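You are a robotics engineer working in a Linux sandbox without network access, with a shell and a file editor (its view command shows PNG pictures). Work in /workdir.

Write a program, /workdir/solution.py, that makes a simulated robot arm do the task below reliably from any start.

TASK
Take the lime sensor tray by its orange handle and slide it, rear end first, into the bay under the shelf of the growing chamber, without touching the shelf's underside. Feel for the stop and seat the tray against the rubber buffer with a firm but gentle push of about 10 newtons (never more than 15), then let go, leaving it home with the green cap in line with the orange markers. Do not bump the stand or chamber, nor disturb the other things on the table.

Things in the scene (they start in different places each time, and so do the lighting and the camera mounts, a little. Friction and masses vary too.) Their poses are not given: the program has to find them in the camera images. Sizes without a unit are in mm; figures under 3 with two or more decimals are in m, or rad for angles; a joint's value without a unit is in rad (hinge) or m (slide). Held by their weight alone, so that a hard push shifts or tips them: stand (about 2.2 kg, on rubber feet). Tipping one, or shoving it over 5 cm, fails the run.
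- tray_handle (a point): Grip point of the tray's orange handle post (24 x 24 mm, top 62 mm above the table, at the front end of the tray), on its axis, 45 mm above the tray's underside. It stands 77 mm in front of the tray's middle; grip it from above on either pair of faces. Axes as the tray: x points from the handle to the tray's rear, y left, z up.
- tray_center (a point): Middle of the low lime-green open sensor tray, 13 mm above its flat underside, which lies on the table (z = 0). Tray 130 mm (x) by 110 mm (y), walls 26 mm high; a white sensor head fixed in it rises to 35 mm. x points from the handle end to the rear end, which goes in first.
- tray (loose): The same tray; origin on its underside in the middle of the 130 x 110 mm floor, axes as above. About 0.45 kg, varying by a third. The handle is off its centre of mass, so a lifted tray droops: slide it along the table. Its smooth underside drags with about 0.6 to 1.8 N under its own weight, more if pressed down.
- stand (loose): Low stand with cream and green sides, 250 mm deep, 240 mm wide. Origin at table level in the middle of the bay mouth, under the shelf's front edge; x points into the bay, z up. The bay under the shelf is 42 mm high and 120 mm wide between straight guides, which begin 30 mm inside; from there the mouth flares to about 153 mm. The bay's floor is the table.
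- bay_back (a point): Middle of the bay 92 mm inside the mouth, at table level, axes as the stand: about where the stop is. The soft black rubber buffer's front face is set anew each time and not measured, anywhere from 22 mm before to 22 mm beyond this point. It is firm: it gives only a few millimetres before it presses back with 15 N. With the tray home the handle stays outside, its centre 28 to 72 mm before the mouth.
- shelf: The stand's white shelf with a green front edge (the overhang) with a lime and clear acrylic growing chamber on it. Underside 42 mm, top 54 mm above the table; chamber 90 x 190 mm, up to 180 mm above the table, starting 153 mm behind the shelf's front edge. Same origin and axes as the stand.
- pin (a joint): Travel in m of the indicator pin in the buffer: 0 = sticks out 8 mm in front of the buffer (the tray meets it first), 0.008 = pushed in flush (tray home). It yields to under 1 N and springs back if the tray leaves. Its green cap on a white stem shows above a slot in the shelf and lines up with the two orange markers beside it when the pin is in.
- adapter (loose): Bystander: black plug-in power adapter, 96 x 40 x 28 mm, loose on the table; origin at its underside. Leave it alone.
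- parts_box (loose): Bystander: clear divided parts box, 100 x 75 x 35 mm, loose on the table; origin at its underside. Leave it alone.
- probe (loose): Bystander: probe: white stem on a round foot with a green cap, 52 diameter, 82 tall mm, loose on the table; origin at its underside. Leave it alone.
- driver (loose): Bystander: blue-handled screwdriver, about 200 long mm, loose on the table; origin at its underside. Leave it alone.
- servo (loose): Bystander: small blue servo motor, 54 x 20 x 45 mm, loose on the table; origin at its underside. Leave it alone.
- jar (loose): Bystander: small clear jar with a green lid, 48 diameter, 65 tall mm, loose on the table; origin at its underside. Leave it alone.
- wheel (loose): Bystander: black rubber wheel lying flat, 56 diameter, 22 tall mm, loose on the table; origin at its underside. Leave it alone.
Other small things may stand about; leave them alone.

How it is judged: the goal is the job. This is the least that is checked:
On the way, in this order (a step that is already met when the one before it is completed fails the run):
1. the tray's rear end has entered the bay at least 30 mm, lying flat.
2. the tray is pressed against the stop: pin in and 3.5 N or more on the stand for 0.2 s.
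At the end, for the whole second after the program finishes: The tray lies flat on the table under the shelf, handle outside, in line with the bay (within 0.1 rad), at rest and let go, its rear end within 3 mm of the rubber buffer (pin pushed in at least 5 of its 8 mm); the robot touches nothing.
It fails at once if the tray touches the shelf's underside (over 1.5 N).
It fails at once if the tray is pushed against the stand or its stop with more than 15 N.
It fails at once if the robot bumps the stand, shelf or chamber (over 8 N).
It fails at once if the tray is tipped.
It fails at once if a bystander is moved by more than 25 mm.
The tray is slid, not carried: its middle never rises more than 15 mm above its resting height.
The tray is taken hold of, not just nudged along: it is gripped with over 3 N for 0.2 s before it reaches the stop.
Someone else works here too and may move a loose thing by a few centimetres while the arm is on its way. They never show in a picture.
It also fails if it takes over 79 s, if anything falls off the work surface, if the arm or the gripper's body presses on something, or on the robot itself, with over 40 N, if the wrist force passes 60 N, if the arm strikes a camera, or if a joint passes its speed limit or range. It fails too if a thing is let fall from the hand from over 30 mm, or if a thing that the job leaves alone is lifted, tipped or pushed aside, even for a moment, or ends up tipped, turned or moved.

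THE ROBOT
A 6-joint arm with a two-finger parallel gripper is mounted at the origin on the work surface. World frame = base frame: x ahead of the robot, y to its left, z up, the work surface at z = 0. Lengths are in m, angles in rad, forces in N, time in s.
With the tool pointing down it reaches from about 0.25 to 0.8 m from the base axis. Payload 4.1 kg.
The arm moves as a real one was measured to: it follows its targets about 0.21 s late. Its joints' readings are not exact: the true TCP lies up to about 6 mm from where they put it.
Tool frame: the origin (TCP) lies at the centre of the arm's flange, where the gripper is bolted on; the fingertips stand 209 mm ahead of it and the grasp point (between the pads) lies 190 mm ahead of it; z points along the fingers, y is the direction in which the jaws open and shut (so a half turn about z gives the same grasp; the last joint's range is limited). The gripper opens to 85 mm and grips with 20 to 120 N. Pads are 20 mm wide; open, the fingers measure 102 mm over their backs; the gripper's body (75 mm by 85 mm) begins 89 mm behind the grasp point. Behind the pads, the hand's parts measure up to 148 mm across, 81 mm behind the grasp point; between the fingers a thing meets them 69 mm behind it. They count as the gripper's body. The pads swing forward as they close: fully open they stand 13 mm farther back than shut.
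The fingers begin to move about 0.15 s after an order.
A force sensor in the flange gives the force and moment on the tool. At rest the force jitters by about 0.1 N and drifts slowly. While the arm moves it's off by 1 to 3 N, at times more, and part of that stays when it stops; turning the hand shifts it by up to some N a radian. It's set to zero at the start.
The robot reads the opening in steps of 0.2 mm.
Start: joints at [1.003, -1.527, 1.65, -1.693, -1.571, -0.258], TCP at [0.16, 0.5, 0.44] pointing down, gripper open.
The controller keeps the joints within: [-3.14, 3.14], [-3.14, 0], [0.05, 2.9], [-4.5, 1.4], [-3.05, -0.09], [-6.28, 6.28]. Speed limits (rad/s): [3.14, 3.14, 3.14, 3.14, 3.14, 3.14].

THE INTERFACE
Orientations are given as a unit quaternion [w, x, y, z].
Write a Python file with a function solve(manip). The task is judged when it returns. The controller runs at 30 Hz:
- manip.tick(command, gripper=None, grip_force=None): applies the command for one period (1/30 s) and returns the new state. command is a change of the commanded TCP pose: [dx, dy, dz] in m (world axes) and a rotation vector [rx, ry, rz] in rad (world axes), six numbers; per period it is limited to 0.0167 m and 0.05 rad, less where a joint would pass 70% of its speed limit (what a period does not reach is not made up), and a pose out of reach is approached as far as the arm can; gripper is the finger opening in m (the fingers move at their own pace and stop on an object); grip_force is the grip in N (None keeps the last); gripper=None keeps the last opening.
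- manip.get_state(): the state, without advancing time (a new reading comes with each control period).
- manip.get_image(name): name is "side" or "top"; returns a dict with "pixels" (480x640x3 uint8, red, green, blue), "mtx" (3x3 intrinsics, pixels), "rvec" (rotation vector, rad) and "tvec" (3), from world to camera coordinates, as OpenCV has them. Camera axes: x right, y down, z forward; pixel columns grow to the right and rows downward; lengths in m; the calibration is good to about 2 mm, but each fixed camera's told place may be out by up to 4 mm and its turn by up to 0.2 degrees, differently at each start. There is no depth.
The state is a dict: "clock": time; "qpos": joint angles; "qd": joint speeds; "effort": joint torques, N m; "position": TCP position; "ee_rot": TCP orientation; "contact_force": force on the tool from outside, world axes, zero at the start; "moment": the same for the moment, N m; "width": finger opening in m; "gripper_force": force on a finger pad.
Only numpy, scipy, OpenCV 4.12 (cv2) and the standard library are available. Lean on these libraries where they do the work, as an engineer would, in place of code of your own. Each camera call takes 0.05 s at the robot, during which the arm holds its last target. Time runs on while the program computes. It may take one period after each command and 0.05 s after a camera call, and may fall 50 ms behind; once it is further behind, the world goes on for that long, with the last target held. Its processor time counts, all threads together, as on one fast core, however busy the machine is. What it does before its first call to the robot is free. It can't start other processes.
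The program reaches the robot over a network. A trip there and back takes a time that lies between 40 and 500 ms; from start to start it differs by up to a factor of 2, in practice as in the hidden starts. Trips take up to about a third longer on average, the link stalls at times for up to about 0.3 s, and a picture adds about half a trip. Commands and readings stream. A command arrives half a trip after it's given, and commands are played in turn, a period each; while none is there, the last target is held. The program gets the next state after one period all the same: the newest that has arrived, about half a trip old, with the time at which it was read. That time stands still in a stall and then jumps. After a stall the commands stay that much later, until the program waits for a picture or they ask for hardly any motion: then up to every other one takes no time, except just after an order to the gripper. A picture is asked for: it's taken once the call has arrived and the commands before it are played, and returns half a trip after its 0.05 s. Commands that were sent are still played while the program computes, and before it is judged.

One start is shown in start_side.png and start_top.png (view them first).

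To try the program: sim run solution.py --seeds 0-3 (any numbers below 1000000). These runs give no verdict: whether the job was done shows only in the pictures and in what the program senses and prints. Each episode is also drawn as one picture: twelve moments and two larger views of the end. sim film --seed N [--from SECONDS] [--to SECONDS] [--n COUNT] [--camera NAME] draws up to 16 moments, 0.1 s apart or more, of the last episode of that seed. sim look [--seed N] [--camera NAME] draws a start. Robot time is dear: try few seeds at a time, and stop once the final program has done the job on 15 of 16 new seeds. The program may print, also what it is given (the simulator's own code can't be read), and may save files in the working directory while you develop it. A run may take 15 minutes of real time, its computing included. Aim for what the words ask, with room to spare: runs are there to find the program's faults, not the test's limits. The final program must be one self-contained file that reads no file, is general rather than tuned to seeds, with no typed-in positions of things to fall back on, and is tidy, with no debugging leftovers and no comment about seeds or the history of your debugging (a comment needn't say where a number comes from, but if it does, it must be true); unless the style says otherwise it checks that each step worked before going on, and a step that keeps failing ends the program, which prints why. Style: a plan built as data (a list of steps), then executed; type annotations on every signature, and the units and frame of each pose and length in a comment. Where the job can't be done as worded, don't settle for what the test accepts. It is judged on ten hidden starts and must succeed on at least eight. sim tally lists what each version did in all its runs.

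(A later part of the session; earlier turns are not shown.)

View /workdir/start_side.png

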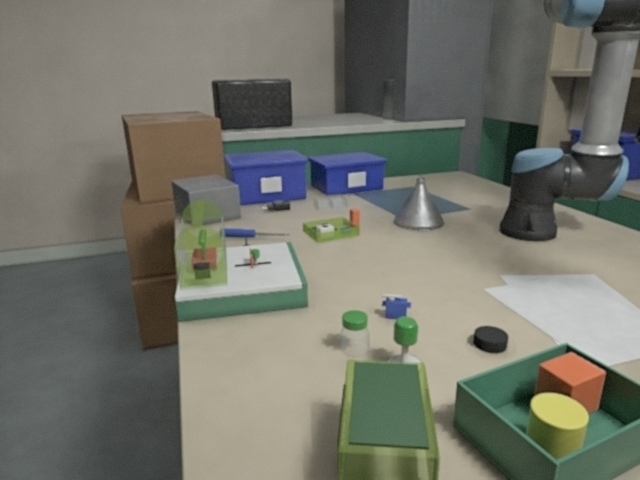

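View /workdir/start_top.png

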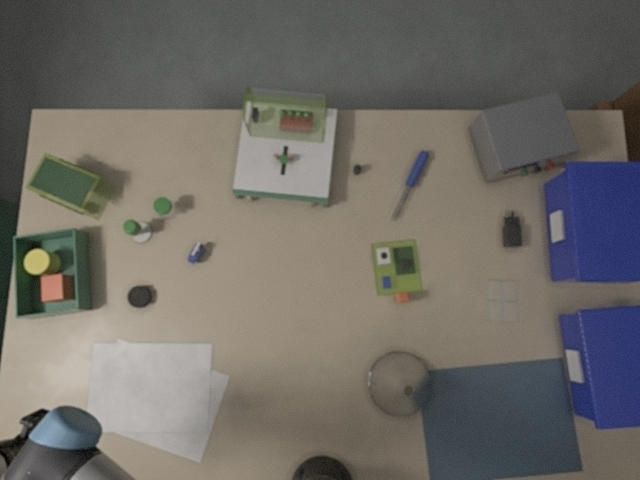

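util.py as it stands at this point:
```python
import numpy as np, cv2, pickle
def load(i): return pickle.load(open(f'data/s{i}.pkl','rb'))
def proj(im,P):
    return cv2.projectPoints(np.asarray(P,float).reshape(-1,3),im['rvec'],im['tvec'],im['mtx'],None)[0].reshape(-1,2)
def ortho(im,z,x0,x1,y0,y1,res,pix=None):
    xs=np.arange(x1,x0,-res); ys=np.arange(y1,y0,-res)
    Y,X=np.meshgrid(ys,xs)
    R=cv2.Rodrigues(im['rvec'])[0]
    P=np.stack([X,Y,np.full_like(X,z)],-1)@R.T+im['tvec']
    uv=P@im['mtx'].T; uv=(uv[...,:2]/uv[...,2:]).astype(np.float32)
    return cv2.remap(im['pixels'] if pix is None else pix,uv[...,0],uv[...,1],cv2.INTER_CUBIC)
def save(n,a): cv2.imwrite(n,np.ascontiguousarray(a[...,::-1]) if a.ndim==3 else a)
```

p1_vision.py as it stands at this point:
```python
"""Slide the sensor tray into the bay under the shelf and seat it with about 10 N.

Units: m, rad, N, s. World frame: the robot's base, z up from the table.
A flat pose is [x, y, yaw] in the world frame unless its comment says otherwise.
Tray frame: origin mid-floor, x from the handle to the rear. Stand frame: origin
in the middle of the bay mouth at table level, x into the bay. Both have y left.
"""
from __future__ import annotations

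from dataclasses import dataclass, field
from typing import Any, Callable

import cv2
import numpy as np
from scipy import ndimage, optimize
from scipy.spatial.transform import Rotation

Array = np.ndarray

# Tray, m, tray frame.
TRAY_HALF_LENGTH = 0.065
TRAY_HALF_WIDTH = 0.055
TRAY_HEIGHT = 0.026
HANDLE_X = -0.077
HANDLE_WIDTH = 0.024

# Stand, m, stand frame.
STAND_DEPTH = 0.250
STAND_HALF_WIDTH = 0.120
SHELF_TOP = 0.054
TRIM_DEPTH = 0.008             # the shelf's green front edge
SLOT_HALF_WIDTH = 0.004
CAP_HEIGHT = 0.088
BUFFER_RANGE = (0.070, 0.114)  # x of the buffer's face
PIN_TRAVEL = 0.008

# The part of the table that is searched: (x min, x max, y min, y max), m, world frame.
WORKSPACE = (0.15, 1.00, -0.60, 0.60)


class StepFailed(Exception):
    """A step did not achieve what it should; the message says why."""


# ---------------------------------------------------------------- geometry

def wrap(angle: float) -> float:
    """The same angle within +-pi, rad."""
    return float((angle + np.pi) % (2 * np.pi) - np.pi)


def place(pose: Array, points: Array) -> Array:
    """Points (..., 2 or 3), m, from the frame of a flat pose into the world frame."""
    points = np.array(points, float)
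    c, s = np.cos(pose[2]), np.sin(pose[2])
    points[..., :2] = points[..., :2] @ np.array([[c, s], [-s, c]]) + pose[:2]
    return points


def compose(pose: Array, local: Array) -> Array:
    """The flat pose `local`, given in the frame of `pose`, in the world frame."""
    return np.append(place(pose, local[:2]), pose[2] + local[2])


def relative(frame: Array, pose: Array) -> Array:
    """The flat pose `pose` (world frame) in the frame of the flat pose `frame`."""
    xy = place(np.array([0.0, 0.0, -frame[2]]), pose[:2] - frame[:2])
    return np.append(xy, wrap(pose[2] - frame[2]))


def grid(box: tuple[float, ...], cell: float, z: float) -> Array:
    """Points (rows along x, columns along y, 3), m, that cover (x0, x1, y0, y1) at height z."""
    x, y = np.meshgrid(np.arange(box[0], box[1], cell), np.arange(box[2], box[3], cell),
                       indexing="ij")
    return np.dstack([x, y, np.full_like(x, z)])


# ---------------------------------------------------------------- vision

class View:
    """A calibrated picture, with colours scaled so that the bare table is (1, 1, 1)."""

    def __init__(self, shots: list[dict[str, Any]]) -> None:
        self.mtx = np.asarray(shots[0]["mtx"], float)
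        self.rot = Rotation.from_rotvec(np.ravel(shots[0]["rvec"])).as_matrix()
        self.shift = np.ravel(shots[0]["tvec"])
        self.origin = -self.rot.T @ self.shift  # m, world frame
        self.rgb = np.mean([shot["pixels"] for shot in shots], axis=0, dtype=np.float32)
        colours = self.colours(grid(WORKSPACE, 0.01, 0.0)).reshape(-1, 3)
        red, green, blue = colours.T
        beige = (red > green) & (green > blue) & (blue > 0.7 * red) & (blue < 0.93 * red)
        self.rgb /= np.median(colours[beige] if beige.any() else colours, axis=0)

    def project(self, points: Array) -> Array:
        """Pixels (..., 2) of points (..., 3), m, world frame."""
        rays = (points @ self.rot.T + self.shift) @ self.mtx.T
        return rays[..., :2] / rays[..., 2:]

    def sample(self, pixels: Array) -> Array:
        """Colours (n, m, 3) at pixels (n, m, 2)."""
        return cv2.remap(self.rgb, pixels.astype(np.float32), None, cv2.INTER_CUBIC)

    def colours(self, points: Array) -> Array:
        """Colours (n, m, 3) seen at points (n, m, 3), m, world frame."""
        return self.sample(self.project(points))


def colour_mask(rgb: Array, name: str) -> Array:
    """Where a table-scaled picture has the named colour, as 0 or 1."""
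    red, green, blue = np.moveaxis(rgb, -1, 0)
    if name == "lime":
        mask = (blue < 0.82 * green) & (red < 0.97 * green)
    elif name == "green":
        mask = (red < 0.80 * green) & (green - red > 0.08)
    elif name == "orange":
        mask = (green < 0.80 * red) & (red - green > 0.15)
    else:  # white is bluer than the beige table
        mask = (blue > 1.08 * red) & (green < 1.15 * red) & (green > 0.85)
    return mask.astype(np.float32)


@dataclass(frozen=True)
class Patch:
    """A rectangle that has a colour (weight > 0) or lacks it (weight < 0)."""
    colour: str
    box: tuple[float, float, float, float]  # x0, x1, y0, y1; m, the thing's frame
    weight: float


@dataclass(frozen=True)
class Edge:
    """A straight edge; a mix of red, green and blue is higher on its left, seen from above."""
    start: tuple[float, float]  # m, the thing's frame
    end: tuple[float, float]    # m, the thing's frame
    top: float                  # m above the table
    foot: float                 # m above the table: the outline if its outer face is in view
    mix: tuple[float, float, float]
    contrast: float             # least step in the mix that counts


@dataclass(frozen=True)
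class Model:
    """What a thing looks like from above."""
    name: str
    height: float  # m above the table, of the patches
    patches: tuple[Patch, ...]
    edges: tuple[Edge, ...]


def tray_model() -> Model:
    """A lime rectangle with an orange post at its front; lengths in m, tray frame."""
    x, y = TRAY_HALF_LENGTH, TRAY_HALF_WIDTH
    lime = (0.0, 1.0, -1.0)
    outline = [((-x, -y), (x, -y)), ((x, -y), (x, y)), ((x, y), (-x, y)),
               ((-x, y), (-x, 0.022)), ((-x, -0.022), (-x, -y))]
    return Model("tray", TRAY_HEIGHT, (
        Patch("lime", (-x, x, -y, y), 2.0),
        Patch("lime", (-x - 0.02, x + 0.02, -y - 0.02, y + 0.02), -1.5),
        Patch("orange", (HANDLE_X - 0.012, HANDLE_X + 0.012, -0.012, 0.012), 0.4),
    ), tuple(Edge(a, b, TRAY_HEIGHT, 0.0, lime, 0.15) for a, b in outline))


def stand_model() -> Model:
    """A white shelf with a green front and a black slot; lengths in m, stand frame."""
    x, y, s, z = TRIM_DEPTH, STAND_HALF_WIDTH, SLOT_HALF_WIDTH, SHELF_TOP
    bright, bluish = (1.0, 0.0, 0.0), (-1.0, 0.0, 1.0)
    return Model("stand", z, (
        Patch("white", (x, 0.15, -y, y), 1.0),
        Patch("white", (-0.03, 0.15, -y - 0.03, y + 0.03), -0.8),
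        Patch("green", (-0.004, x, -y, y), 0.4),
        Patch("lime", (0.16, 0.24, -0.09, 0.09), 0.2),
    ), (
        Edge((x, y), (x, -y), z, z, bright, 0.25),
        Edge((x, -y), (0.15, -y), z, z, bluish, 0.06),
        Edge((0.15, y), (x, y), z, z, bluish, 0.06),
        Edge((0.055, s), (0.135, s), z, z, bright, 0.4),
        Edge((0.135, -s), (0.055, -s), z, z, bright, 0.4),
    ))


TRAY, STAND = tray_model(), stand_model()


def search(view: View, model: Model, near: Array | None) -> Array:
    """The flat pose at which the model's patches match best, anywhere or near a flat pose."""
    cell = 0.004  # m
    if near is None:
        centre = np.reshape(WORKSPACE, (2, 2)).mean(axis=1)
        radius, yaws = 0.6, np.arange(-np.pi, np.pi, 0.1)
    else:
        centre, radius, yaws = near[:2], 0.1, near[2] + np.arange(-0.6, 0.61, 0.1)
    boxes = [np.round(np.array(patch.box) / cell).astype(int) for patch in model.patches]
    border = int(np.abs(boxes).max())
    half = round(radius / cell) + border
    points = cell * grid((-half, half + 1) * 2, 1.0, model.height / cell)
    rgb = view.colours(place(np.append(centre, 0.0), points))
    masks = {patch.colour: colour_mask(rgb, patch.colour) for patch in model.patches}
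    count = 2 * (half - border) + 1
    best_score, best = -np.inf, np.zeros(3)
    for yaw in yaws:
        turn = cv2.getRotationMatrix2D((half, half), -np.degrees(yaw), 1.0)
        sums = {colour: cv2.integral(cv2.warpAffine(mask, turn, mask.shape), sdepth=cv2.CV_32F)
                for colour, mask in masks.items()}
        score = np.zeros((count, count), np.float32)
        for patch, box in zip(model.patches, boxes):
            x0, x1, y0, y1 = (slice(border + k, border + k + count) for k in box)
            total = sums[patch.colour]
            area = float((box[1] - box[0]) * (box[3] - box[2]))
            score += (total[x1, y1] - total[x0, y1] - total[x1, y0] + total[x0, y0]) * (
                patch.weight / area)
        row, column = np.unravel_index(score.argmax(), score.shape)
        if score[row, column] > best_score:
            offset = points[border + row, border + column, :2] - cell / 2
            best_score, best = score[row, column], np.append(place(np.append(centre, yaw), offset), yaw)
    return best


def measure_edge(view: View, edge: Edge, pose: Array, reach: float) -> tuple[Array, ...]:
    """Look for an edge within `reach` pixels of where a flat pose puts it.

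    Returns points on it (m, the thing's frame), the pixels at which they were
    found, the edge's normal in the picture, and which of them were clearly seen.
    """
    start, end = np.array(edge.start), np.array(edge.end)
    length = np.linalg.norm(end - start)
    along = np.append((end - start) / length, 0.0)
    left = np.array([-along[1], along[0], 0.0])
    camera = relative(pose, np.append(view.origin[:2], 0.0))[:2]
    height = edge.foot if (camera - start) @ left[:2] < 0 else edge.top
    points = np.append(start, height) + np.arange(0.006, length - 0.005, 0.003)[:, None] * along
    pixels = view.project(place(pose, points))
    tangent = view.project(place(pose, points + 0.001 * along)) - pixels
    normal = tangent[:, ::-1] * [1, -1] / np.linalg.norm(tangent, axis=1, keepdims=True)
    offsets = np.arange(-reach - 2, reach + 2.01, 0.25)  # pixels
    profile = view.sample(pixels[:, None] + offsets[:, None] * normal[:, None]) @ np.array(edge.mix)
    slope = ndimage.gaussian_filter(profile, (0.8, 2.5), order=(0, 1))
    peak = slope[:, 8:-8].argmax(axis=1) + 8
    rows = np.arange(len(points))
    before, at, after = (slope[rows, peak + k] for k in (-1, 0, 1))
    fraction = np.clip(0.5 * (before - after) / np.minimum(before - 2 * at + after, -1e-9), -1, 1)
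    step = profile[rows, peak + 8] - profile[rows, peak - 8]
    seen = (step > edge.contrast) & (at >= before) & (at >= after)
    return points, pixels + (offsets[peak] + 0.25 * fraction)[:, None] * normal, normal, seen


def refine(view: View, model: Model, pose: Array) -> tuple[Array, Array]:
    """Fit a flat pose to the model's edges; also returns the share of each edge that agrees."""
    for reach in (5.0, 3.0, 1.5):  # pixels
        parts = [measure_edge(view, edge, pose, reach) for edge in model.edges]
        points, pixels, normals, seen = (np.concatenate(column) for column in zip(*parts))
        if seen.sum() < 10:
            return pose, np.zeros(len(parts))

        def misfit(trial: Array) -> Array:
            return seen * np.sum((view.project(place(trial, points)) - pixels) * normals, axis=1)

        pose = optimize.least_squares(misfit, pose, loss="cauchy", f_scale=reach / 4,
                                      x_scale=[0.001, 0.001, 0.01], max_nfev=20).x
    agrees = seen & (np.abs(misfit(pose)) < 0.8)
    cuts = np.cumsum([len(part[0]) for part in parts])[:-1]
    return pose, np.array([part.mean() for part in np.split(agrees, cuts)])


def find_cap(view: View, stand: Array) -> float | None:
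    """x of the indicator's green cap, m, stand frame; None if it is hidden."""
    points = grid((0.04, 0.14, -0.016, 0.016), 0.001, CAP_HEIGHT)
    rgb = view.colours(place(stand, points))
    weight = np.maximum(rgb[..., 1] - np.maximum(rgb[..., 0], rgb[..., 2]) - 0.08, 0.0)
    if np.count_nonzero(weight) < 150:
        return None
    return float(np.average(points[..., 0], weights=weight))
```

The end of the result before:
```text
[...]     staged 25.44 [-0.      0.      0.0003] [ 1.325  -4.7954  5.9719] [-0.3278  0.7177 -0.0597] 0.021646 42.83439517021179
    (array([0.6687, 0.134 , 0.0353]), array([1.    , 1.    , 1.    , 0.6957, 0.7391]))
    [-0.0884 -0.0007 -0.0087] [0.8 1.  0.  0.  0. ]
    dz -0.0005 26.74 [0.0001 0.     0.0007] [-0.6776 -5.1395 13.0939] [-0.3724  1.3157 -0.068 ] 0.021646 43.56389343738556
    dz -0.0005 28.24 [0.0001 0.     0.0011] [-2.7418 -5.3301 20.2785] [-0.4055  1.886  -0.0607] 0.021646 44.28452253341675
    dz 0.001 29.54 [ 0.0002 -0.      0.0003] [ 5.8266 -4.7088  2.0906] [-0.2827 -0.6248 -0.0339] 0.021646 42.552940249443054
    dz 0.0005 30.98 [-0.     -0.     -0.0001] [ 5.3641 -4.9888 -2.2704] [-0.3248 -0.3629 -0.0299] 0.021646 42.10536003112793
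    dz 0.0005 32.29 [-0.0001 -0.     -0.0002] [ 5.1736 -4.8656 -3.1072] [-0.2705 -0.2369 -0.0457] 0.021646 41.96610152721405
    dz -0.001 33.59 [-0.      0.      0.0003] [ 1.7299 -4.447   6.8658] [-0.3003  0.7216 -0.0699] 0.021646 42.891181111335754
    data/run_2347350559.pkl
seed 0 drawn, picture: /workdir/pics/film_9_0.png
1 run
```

```bash
cd /workdir; cat >> util.py <<'E'
def plot(series,t,name,W=1500,H=200):
    ims=[]
    for lab,Y in series:
        Y=np.asarray(Y).reshape(len(t),-1); im=np.full((H,W,3),255,np.uint8); lo,hi=Y.min(),Y.max()+1e-9
        X=lambda v:(v-t[0])/(t[-1]-t[0])*(W-70)+60
        for s in range(int(t[0])+1,int(t[-1])+1):
            cv2.line(im,(int(X(s)),0),(int(X(s)),H),(230,230,230))
            if s%2==0: cv2.putText(im,str(s),(int(X(s)),H-2),0,.35,(0,0,0))
        for v in np.linspace(lo,hi,5):
            y=int(H-12-(v-lo)/(hi-lo)*(H-24)); cv2.line(im,(60,y),(W,y),(220,220,220)); cv2.putText(im,'%.3g'%v,(0,y+4),0,.4,(0,0,0))
        for k in range(Y.shape[1]):
            cv2.polylines(im,[np.stack([X(t),H-12-(Y[:,k]-lo)/(hi-lo)*(H-24)],1).astype(np.int32)],False,[(0,0,220),(0,150,0),(220,0,0),(0,0,0)][k])
        cv2.putText(im,lab,(70,14),0,.5,(0,0,0)); ims.append(im)
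    cv2.imwrite(name,np.vstack(ims))
def run(f):
    d=pickle.load(open(f,'rb')); S={k:np.array([s[k] for s in d['states']]) for k in d['states'][0]}
    return d,S
E
python3 -c "
from util import *
d,S=run('data/run_2347350559.pkl')
plot([('pos',S['position']),('F',S['contact_force']),('M',S['moment']),('w',S['width']),('z',np.clip(S['position'][:,2],0,.243))],S['clock'],'a.png')
T=[x[3]['pixels'] for x in d['images'] if x[0]=='top'][1::2]; Sd=[x[3]['pixels'] for x in d['images'] if x[0]=='side']
f=lambda a:cv2.resize(a,None,fx=1.5,fy=1.5,interpolation=cv2.INTER_CUBIC)
save('b.png',np.vstack([np.hstack([f(T[i][90:390,160:500]) for i in (2,4,7)]),np.hstack([f(Sd[i][80:380,160:500]) for i in (2,4,7)])]))
"
```

View /workdir/a.png

View /workdir/b.png

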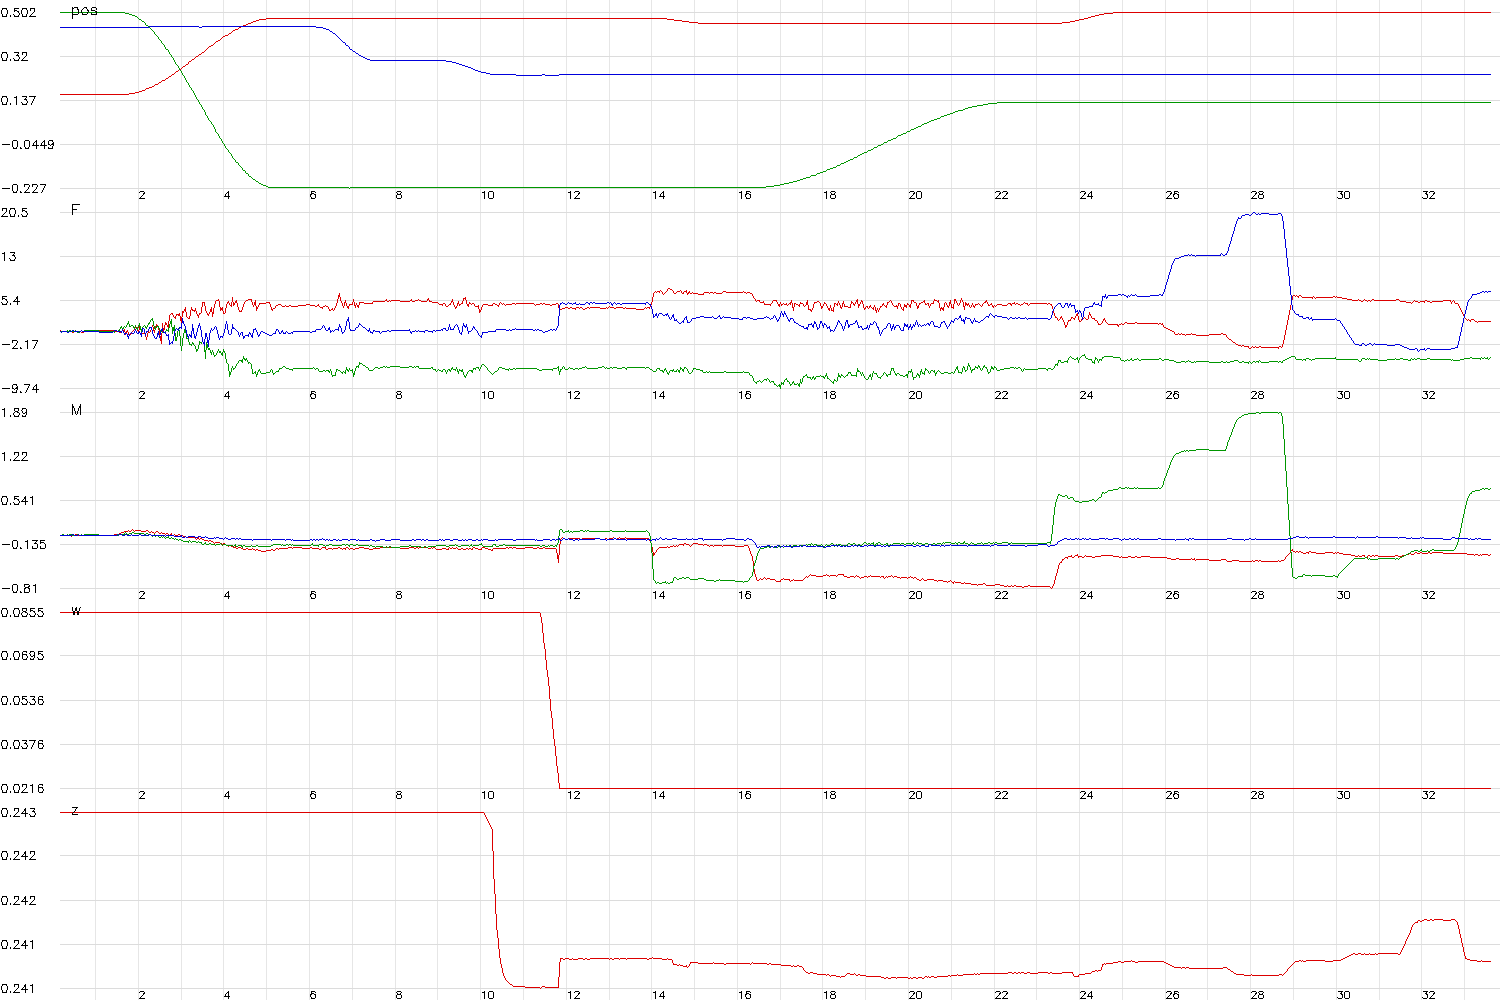

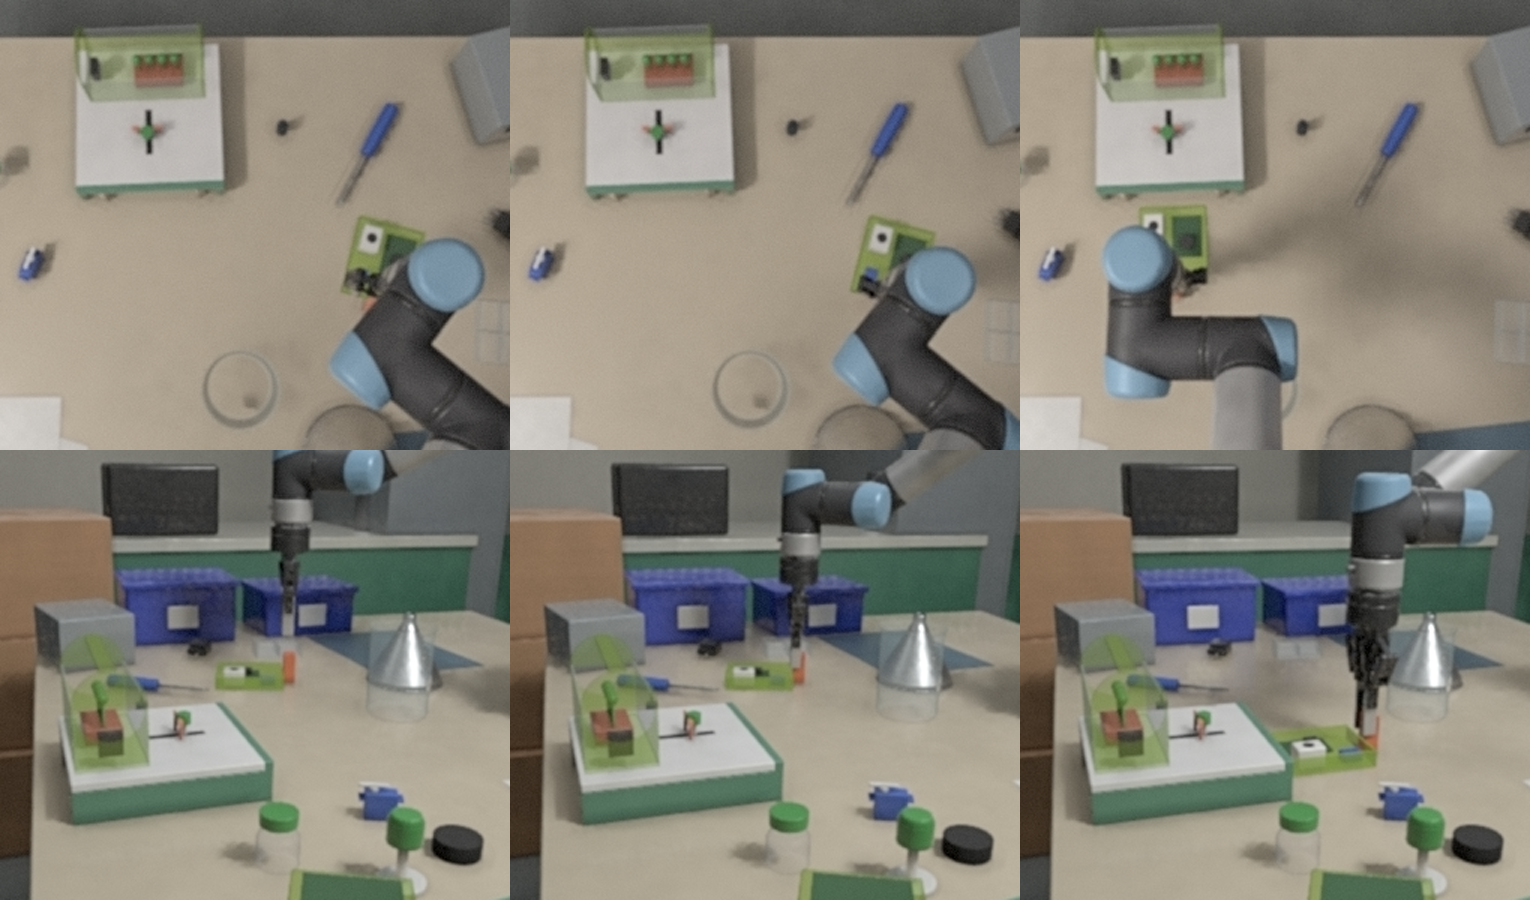

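```bash
cd /workdir; cat > p2_rest.py <<'E'


def locate(view: View, model: Model, near: Array | None) -> Array:
    """The flat pose of a thing that may have moved from the flat pose `near`, or is anywhere."""
    for attempt in range(2):
        guess = near if near is not None and attempt == 0 else search(view, model, near)
        pose, shares = refine(view, model, guess)
        if all(shares[list(group)].max() >= least for group, least in model.needs):
            return pose
        if near is None:
            break
    raise StepFailed(f"the {model.name} is not clearly in view (edges seen: {shares.round(2)})")


# ---------------------------------------------------------------- route

def within(points: Array, pose: Array, box: tuple[float, ...]) -> Array:
    """Which points (m, world frame) lie in (x0, x1, y0, y1), m, in the frame of a flat pose."""
    x, y = np.moveaxis(place(np.array([0.0, 0.0, -pose[2]]), points[..., :2] - pose[:2]), -1, 0)
    return (x >= box[0]) & (x <= box[1]) & (y >= box[2]) & (y <= box[3])


def clutter(rgb: Array, points: Array, tray: Array, stand: Array) -> Array:
    """Map cells whose hue is not the table's, except at the tray and stand (flat poses).

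    Hue shows clear glass and bare steel, and passes over shadows.
    """
    grey = rgb.mean(axis=-1, keepdims=True)
    hue = np.clip(128 + 400 * (rgb - grey) / np.maximum(grey, 0.6), 0, 255)
    table = cv2.medianBlur(hue.astype(np.uint8), 81)
    mask = np.linalg.norm(hue - table, axis=-1) > 9.0
    mask &= ~within(points, tray, (-0.075, 0.077, -0.067, 0.067))
    mask &= ~within(points, tray, (-0.115, -0.060, -0.040, 0.040))
    mask &= ~within(points, stand, (-0.060, STAND_DEPTH, -0.150, 0.150))
    labels, _ = ndimage.label(mask)
    return mask & (np.bincount(labels.ravel())[labels] >= 20)


def clearance_map(first: Scene, now: Scene) -> Array:
    """Distance, m, from each cell of the workspace to the nearest obstacle.

    What the arm hides now is filled in from the first picture.
    """
    points = grid(WORKSPACE, MAP_CELL, 0.0)
    old, new = (cv2.GaussianBlur(scene.view.colours(points), (0, 0), 1.2) for scene in (first, now))
    changed = ndimage.binary_closing(np.abs(new - old).max(axis=-1) > 0.15, iterations=2)
    labels, _ = ndimage.label(changed)
    arm = changed & (np.bincount(labels.ravel())[labels] * MAP_CELL ** 2 > 0.015)
    hidden = ndimage.distance_transform_edt(~ndimage.binary_fill_holes(arm)) * MAP_CELL < 0.012
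    blocked = np.where(hidden, clutter(old, points, first.tray, first.stand),
                       clutter(new, points, now.tray, now.stand))
    blocked |= within(points, now.stand, (0.0, STAND_DEPTH, -STAND_HALF_WIDTH, STAND_HALF_WIDTH))
    return ndimage.distance_transform_edt(~blocked) * MAP_CELL


def plan_route(clearance: Array, start: Array, goal: Array) -> tuple[list[Array], float]:
    """Flat poses of the handle that back the tray out, take it across and bring it to `goal`.

    Returns the shortest roomy route and its least clearance on the way across, m.
    """
    # Tray and fingers, m, from the handle along the tray's axes.
    body = np.vstack([grid((0.012, 0.143, -0.055, 0.056), 0.01, 0.0).reshape(-1, 3),
                      grid((-0.020, 0.012, -0.030, 0.031), 0.01, 0.0).reshape(-1, 3)])[:, :2]
    corner = np.array(WORKSPACE[::2])

    def leg(a: Array, b: Array) -> tuple[float, float]:
        length = float(np.linalg.norm((b - a) * [1.0, 1.0, 0.14]))
        poses = np.linspace(a, b, int(length / 0.01) + 2)
        cells = (np.array([place(pose, body) for pose in poses]) - corner) / MAP_CELL
        room = ndimage.map_coordinates(clearance, cells.T, order=0).min(axis=0)
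        crowding = np.mean((np.maximum(ROOM - room, 0.0) / ROOM) ** 2 + 10 * (room < MAP_CELL))
        return length * (1 + 30 * crowding), float(room.min())

    exits = [start] + [compose(start, np.array([-d * np.cos(a), -d * np.sin(a), 0.0]))
                       for d in (0.015, 0.03, 0.05, 0.075) for a in (-0.7, 0.0, 0.7)]
    entries = [compose(goal, np.array([-d, 0.0, 0.0])) for d in (0.0, 0.02, 0.04)]
    options = []
    for out in exits:
        for entry in entries:
            cost, room = leg(out, entry)
            options.append((leg(start, out)[0] + cost + leg(entry, goal)[0], room, out, entry))
    _, room, out, entry = min(options, key=lambda option: option[0])
    return [out, entry, goal], room


# ---------------------------------------------------------------- arm

class Arm:
    """Streams moves of the downward hand; its jaws close along the y axis of its flat pose."""

    def __init__(self, manip: Any) -> None:
        self.manip = manip
        self.state = manip.get_state()
        axes = Rotation.from_quat(self.state["ee_rot"], scalar_first=True).as_matrix()
        # Commanded grasp point: flat pose, and height above the table in m.
        self.pose = np.append(self.state["position"][:2], np.arctan2(axes[1, 0], axes[0, 0]))
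        self.height = float(self.state["position"][2] - TOOL_LENGTH)
        self.force = np.array(self.state["contact_force"], float)  # smoothed, N, world axes
        self.neutral: float | None = None  # if set, the hand gives way to this z reading, N

    def tick(self, pose: Array, rise: float = 0.0, opening: float | None = None) -> None:
        """One period: go to a flat pose and up by `rise` (m); order a finger opening (m)."""
        if self.neutral is not None:
            give = HEIGHT_GAIN * (self.force[2] - self.neutral) * PERIOD
            rise += float(np.clip(self.height + give, *GRIP_HEIGHT_RANGE)) - self.height
        dx, dy, turn = pose - self.pose
        self.state = self.manip.tick([dx, dy, rise, 0.0, 0.0, turn], gripper=opening,
                                     grip_force=GRIP_FORCE)
        self.pose, self.height = pose.copy(), self.height + rise
        self.force += 0.3 * (self.state["contact_force"] - self.force)

    def move(self, goal: Array, speed: float, limit: float, height: float | None = None) -> None:
        """Go straight to a flat pose and height (m) at a mean speed (m/s).

        Fails if the force changes by more than `limit`, N.
        """
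        start, force = self.pose.copy(), self.force.copy()
        change = np.append(goal[:2] - start[:2], wrap(goal[2] - start[2]))
        rise = 0.0 if height is None else height - self.height
        length = max(float(np.linalg.norm([*change[:2], rise])), 0.15 * abs(change[2]))
        if length < 1e-5:
            return
        time = np.linspace(0.0, 1.0, int((length / speed + 0.1) / PERIOD) + 2)
        progress = (1 - np.cos(np.pi * time)) / 2
        for share, step in zip(progress[1:], np.diff(progress)):
            self.tick(start + share * change, step * rise)
            felt = self.force - force
            if np.linalg.norm(felt[:2]) > limit or abs(felt[2]) > HARD_LIMIT:
                raise StepFailed(f"met a force of {felt.round(1)} N on the way")

    def hold(self, seconds: float) -> Array:
        """Stand still for this long by the robot's clock; the mean force, N, world axes."""
        until, readings = self.manip.get_state()["clock"] + seconds, {}
        while len(readings) < 3 or self.state["clock"] < until:
            self.tick(self.pose)
            readings[self.state["clock"]] = self.state["contact_force"]
        return np.mean(list(readings.values())[1:], axis=0)

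    def picture(self, camera: str) -> dict[str, Any]:
        """A picture taken once all commands are played and the arm has caught up with them."""
        for _ in range(round(LAG / PERIOD)):
            self.tick(self.pose)
        return self.manip.get_image(camera)

    def look(self) -> View:
        """The view from the top camera, with the arm at rest."""
        return View(self.picture("top"))

    def feel(self) -> Array:
        """The force at rest, N, world axes. Waiting for a picture rules out stale readings."""
        self.picture("side")
        return self.hold(0.25)

    def set_jaws(self, opening: float) -> float:
        """Order a finger opening, wait for the fingers to stop, and return the opening, m."""
        self.tick(self.pose, opening=opening)
        self.feel()
        for _ in range(15):
            before = self.state["width"]
            self.hold(0.15)
            if abs(self.state["width"] - before) < 0.0003:
                break
        return float(self.state["width"])


# ---------------------------------------------------------------- the job

@dataclass(frozen=True)
class Scene:
    """A view from the top, with the flat poses of the tray and the stand in it."""
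    view: View
    tray: Array
    stand: Array


class Job:
    """The steps of the task. Each checks its result and raises StepFailed if it is wrong."""

    first: Scene      # before the arm moved
    scene: Scene      # the latest
    in_hand: Array    # flat pose of the tray in the frame of the commanded hand
    cap_out: float    # x of the cap with the pin out, m, stand frame
    touch: float      # x of the tray's rear where it just touches the buffer, m, stand frame
    neutral: float    # z force reading with nothing in the hand, N

    def __init__(self, manip: Any) -> None:
        self.arm = Arm(manip)

    def update(self, tray: Array) -> None:
        """Find the tray, expected at a flat pose, and the stand in a new picture."""
        view = self.arm.look()
        self.scene = Scene(view, locate(view, TRAY, tray), locate(view, STAND, self.scene.stand))

    def handle(self) -> Array:
        """Flat pose of the handle as last seen."""
        return compose(self.scene.tray, np.array([HANDLE_X, 0.0, 0.0]))

    def held_tray(self) -> Array:
        """Flat pose of the tray while it is in the hand."""
        return compose(self.arm.pose, self.in_hand)

    def depth(self) -> float:
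        """x of the held tray's rear end, m, stand frame."""
        return float(relative(self.scene.stand, self.held_tray())[0] + TRAY_HALF_LENGTH)

    def hand_at(self, depth: float) -> Array:
        """Flat pose of the hand that centres the tray's rear at x = depth, m, stand frame."""
        tray = compose(self.scene.stand, np.array([depth - TRAY_HALF_LENGTH, 0.0, 0.0]))
        return compose(tray, relative(self.in_hand, np.zeros(3)))

    def push(self, force: Array, zero: Array) -> float:
        """How hard the hand pushes into the bay, N, from two readings (N, world axes)."""
        yaw = self.scene.stand[2]
        return float((zero - force)[:2] @ [np.cos(yaw), np.sin(yaw)])

    def survey(self) -> None:
        """Find the tray and the stand before the arm hides anything."""
        view = self.arm.look()
        self.first = self.scene = Scene(view, locate(view, TRAY, None), locate(view, STAND, None))

    def straddle(self) -> None:
        """Bring the open jaws around the handle, following it if it is moved."""
        self.arm.move(self.handle(), TRAVEL_SPEED, HARD_LIMIT)
        self.arm.move(self.arm.pose, 0.12, HARD_LIMIT, HOVER_HEIGHT)
        self.update(self.scene.tray)
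        self.arm.move(self.handle(), 0.08, HARD_LIMIT)
        self.arm.move(self.arm.pose, 0.04, 8.0, GRIP_HEIGHT)
        self.update(self.scene.tray)
        miss = relative(self.arm.pose, self.handle())
        if np.linalg.norm(miss[:2]) > 0.004 or abs(miss[2]) > 0.06:
            raise StepFailed(f"the handle is {miss.round(3)} (m, m, rad) from the jaws")

    def close_jaws(self) -> None:
        """Grip the handle and let the tray rest on the table under its own weight."""
        self.neutral = float(self.arm.hold(0.3)[2])
        width = self.arm.set_jaws(0.0)
        if abs(width - HANDLE_WIDTH) > 0.005 or self.arm.state["gripper_force"] < GRIP_FORCE / 2:
            raise StepFailed(f"the jaws closed to {width * 1000:.1f} mm, not on the handle")
        relief = np.clip((self.arm.force[2] - self.neutral) / HEIGHT_STIFFNESS, 0.0, 0.001)
        self.arm.move(self.arm.pose, 0.01, HARD_LIMIT, self.arm.height + float(relief))
        self.arm.feel()
        self.arm.neutral = self.neutral

    def take_hold(self) -> None:
        """Grip the handle and see how the tray sits in the hand."""
        self.straddle()
        self.close_jaws()
        self.update(self.scene.tray)
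        self.check_grip()

    def check_grip(self) -> None:
        """Note where the tray was just seen in the hand; fails if that is not by its handle."""
        miss = relative(self.arm.pose, self.handle())
        if np.linalg.norm(miss[:2]) > 0.018 or abs(miss[2]) > 0.08:
            raise StepFailed(f"the held handle is {miss.round(3)} (m, m, rad) from the jaws")
        self.in_hand = relative(self.arm.pose, self.scene.tray)

    def rise(self) -> None:
        """Open the jaws and lift the hand clear."""
        self.arm.neutral = None
        self.arm.set_jaws(JAWS_OPEN)
        self.arm.move(self.arm.pose, 0.12, np.inf, CLEAR_HEIGHT)

    def look_again(self) -> None:
        """Take the hand out of the picture and find everything anew."""
        self.rise()
        aside = self.arm.pose - [0.1, 0.0, 0.0]
        aside[1] = self.scene.tray[1] + np.copysign(0.15, self.scene.tray[1])
        self.arm.move(aside, TRAVEL_SPEED, HARD_LIMIT)
        self.survey()

    def slide_over(self) -> None:
        """Slide the tray around the other things to the front of the bay."""
        goal = compose(self.scene.stand, np.array([LINE_UP_DEPTH - TRAY_HALF_LENGTH + HANDLE_X,
                                                   0.0, 0.0]))
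        start = self.handle()
        goal[2] = start[2] + wrap(goal[2] - start[2])
        route, room = plan_route(clearance_map(self.first, self.scene), start, goal)
        print(f"  least clearance on the route {room * 1000:.0f} mm")
        if room < MAP_CELL:
            raise StepFailed("there is no clear way to the bay")
        hand = relative(start, self.arm.pose)
        for handle in route:
            self.arm.move(compose(handle, hand), SLIDE_SPEED, 10.0)

    def see_held_tray(self) -> None:
        """Find the held tray and the stand in one picture, so that the camera's error cancels."""
        self.update(self.held_tray())
        self.check_grip()

    def line_up(self) -> None:
        """Centre the tray on the bay, and read from the cap about where the buffer is."""
        for _ in range(4):
            self.see_held_tray()
            _, side, turn = relative(self.scene.stand, self.scene.tray)
            print(f"  tray {side * 1000:+.1f} mm and {turn:+.3f} rad from the bay's axis")
            if abs(side) < 0.001 and abs(turn) < 0.01:
                self.cap_out = find_cap(self.scene.view, self.scene.stand)
                return
            self.arm.move(self.hand_at(LINE_UP_DEPTH), 0.03, 10.0)
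        raise StepFailed("the tray does not come in line with the bay")

    def back_out(self) -> None:
        """Draw the tray straight back to where it is lined up."""
        back = np.array([min(LINE_UP_DEPTH - self.depth(), 0.0), 0.0, 0.0])
        self.arm.move(compose(self.arm.pose, back), 0.04, np.inf)

    def insert(self) -> None:
        """Slide the tray into the bay until it is a little short of the buffer."""
        self.line_up()
        self.arm.move(self.hand_at(-0.005), 0.04, 8.0)
        stand = locate(self.arm.look(), STAND, self.scene.stand)
        if np.linalg.norm(relative(self.scene.stand, stand) * [1.0, 1.0, 0.1]) > 0.002:
            raise StepFailed("the stand has moved")
        zero = self.arm.hold(0.25)
        self.touch = float(np.clip(self.cap_out + CAP_TO_BUFFER, *BUFFER_RANGE))
        self.arm.move(self.hand_at(self.touch - FEEL_MARGIN), INSERT_SPEED, 6.0)
        drag = (self.arm.feel() - zero)[:2]
        if np.linalg.norm(drag) > 4.0:
            raise StepFailed(f"the tray binds in the bay with {drag.round(1)} N")

    def seat(self) -> None:
        """Feel for the buffer in small steps and press on it with the seating force.

        Each step is felt at rest before the next, so a slow link cannot cause an overshoot.
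        """
        self.arm.neutral = None
        zero = self.arm.hold(0.3)  # includes the table's drag
        depths, pushes = [self.depth()], [0.0]
        while pushes[-1] < SEAT_FORCE - 0.7:
            if depths[-1] > self.touch + 0.012:
                raise StepFailed("no stop was felt where the indicator shows it")
            step = np.clip((SEAT_FORCE - pushes[-1]) / STIFFEST_STOP, 0.0002, 0.0012)
            self.arm.move(self.hand_at(depths[-1] + step), 0.01, np.inf)
            depths.append(self.depth())
            pushes.append(self.push(self.arm.feel(), zero))
        held = self.push(self.arm.hold(0.5), zero)
        print("DBG", np.round(1000 * (np.array(depths) - self.cap_out), 2), np.round(pushes, 1))
        if held < 0.7 * SEAT_FORCE:
            raise StepFailed(f"the stop gave way: the push fell to {held:.1f} N")
        # The buffer is a spring: follow its line back to where it starts to press.
        pressed = max(2, int(np.count_nonzero(np.array(pushes) > 0.25 * SEAT_FORCE)))
        touch = float(np.polyfit(pushes[-pressed:], depths[-pressed:], 1)[1])
        print(f"  pressed with {held:.1f} N; buffer {touch * 1000:.1f} mm inside the mouth, "
              f"{(touch - self.touch) * 1000:+.1f} mm from where it was expected")
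        if touch < self.touch - FEEL_MARGIN - 0.001:
            raise StepFailed("the tray stopped short of the buffer")
        self.touch = touch

    def ease_off(self) -> None:
        """Draw the tray back to where feeling for the buffer begins."""
        self.arm.move(self.hand_at(self.touch - FEEL_MARGIN - 0.003), 0.01, np.inf)
        self.arm.move(self.hand_at(self.touch - FEEL_MARGIN), 0.01, 6.0)
        self.arm.feel()

    def let_go(self) -> None:
        """Unload the buffer, or it would throw the tray back; let go and check the indicator."""
        self.arm.move(self.hand_at(self.touch + PRELOAD), 0.005, np.inf)
        self.arm.feel()
        if self.arm.set_jaws(JAWS_AJAR) < HANDLE_WIDTH + 0.01:
            raise StepFailed("the jaws did not open")
        self.arm.move(self.arm.pose, 0.08, 8.0, HOVER_HEIGHT)
        self.arm.move(self.hand_at(self.touch - 0.13), 0.15, HARD_LIMIT, CLEAR_HEIGHT)
        view = self.arm.look()
        stand = locate(view, STAND, self.scene.stand)
        travel = find_cap(view, stand) - self.cap_out
        shift = np.linalg.norm(stand[:2] - self.scene.stand[:2])
        print(f"  pin in by {travel * 1000:.1f} mm; stand moved {shift * 1000:.1f} mm")
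        if travel < PIN_TRAVEL - 0.002:
            raise StepFailed("the cap is not in line with the markers")

    def seat_again(self) -> None:
        """Take the handle where it was left and seat the tray once more."""
        self.arm.move(self.arm.pose, 0.1, HARD_LIMIT, max(self.arm.height, HOVER_HEIGHT))
        self.arm.move(self.hand_at(self.touch - 0.003), 0.15, HARD_LIMIT, HOVER_HEIGHT)
        self.arm.move(self.arm.pose, 0.04, 8.0, GRIP_HEIGHT)
        self.arm.feel()
        self.close_jaws()
        self.ease_off()
        self.seat()


@dataclass(frozen=True)
class Step:
    """An action that checks itself, and what to do before it is tried again."""
    name: str
    action: Callable[[], None]
    recover: Callable[[], None] | None = None
    tries: int = 3


def execute(plan: list[Step], arm: Arm) -> bool:
    """Carry out the steps in order; False, with the reason printed, if one keeps failing."""
    for step in plan:
        for attempt in range(step.tries):
            print(f"{arm.state['clock']:5.1f} s  {step.name}")
            try:
                if attempt and step.recover:
                    step.recover()
                step.action()
                break
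            except StepFailed as reason:
                print(f"  failed: {reason}")
                if attempt == step.tries - 1 or arm.state["clock"] > LAST_RETRY:
                    print(f"Stopped: could not {step.name}: {reason}.")
                    return False
    return True


def solve(manip: Any) -> None:
    """Build the plan and carry it out."""
    job = Job(manip)
    plan = [
        Step("find the tray and the stand", job.survey),
        Step("take hold of the handle", job.take_hold, job.look_again),
        Step("slide the tray to the bay", job.slide_over, job.see_held_tray),
        Step("slide the tray in", job.insert, job.back_out),
        Step("seat the tray", job.seat, job.ease_off, tries=2),
        Step("let go with the tray home", job.let_go, job.seat_again, tries=2),
    ]
    if execute(plan, job.arm):
        print("Done: the tray is home.")
    elif job.arm.height < HOVER_HEIGHT:
        job.rise()
E
python3 - <<'E'
s=open('p1_vision.py').read()
s=s.replace("dataclass, field","dataclass")
s=s.replace('''PIN_TRAVEL = 0.008
''','''PIN_TRAVEL = 0.008
CAP_TO_BUFFER = 0.008          # from the cap, with the pin out, to the buffer's face
''')
s=s.replace('''0.60, 0.60)
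''','''0.60, 0.60)
MAP_CELL = 0.002  # m, of the obstacle map
ROOM = 0.030      # m, the clearance sought between the sliding tray and other things

# Hand. Heights are of the grasp point above the table, m.
TOOL_LENGTH = 0.190            # m, flange to grasp point
GRIP_HEIGHT = 0.052            # keeps the fingertips above the tray's walls
GRIP_HEIGHT_RANGE = (0.049, 0.055)
HOVER_HEIGHT = 0.105
CLEAR_HEIGHT = 0.220
JAWS_OPEN = 0.085              # m
JAWS_AJAR = 0.055              # m
GRIP_FORCE = 40.0              # N
HEIGHT_STIFFNESS = 15000.0     # N/m, of the arm pressing the tray on the table
HEIGHT_GAIN = 0.00004          # m/s per N; slow enough for a second of delay

# Motion.
PERIOD = 1 / 30                # s
LAG = 0.3                      # s, for the arm to catch up with its target
TRAVEL_SPEED = 0.25            # m/s
SLIDE_SPEED = 0.07             # m/s
INSERT_SPEED = 0.025           # m/s
HARD_LIMIT = 20.0              # N, a change of force that stops a move
LAST_RETRY = 62.0              # s, after this there is no time to try a step again

# Seating. Lengths are along the stand's x axis, m.
LINE_UP_DEPTH = -0.035         # the tray's rear end while it is lined up
FEEL_MARGIN = 0.005            # feeling starts this far before the expected buffer
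PRELOAD = 0.0003               # left in the buffer when letting go
SEAT_FORCE = 10.0              # N
STIFFEST_STOP = 7000.0         # N/m, assumed in sizing the steps
''')
s=s.replace('''    def __init__(self, shots: list[dict[str, Any]]) -> None:''','''    def __init__(self, shot: dict[str, Any]) -> None:''').replace('shots[0]','shot').replace('''np.mean([shot["pixels"] for shot in shots], axis=0, dtype=np.float32)''','''shot["pixels"].astype(np.float32)''')
s=s.replace('''    edges: tuple[Edge, ...]
''','''    edges: tuple[Edge, ...]
    needs: tuple[tuple[tuple[int, ...], float], ...]  # (edges, share to be seen of one of them)
''')
s=s.replace("for a, b in outline))","for a, b in outline),\n        needs=(((1,), 0.25), ((0, 2), 0.35)))")
s=s.replace('''bright, 0.4),
    ))''','''bright, 0.4),
    ), needs=(((0,), 0.3), ((1, 2), 0.5)))''')
s=s.replace('''-> float | None:
    """x of the indicator's green cap, m, stand frame; None if it is hidden."""''','''-> float:
    """x of the indicator's green cap, m, in the frame of the stand (a flat pose)."""''').replace('''< 150:
        return None''','''< 150:
        raise StepFailed("the indicator's cap is not in view")''')
open('solution.py','w').write(s+open('p2_rest.py').read())
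E
cat > t2.py <<'E'
from util import *
from solution import *
import solution,time
d,S=run('data/run_2347350559.pkl')
T=[x[3] for x in d['images'] if x[0]=='top'][1::2]
def sc(im,near=None):
    v=View(im); return Scene(v,locate(v,TRAY,near and near.tray),locate(v,STAND,near and near.stand))
def show(a,b):
    t=time.process_time(); c=clearance_map(a,b); t1=time.process_time()
    st=compose(b.tray,np.array([HANDLE_X,0,0])); g=compose(b.stand,np.array([-.035-.142,0,0]))
    r,room=plan_route(c,st,g); print(room,t1-t,time.process_time()-t1)
    im=np.clip(b.view.colours(grid(WORKSPACE,MAP_CELL,0))*150,0,255).astype(np.uint8); im[c==0]=im[c==0]//2+np.array([120,0,0],np.uint8)
    P=[st]+r
    for p,q in zip(P,P[1:]):
        for x in np.linspace(p,q,6):
            o=(place(x,[[0.012,-.055],[.142,-.055],[.142,.055],[.012,.055],[-.02,0]])-WORKSPACE[::2])/MAP_CELL
            cv2.polylines(im,[o[:,::-1].astype(np.int32)],True,(0,0,255))
    return im[::-1,::-1][50:,60:-20]
if __name__=='__main__':
  a=sc(T[0]); o=[show(a,sc(T[4],a))]
  for i in range(8):
    a=sc(load(i)['top'][0]); o.append(show(a,a))
  save('a.png',np.vstack([np.hstack(o[i:i+3]) for i in (0,3,6)]))
E
python3 t2.py
```

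View /workdir/a.png

```text
0.0282842712474619 0.5150852399999999 0.04384384600000013
0.030265491900843114 0.373304364 0.04990517400000005
0.03423448553724738 0.4508676009999997 0.06838013299999979
0.028 0.3466345569999998 0.057406566000000936
0.03423448553724738 0.3328900499999996 0.06417414100000052
0.026000000000000002 0.3021345879999995 0.058683635999999595
0.03405877273185281 0.349422444 0.05894879999999958
0.028071337695236398 0.30615954599999995 0.06029772599999994
0.028071337695236398 0.28099907900000076 0.047228292999999866
```

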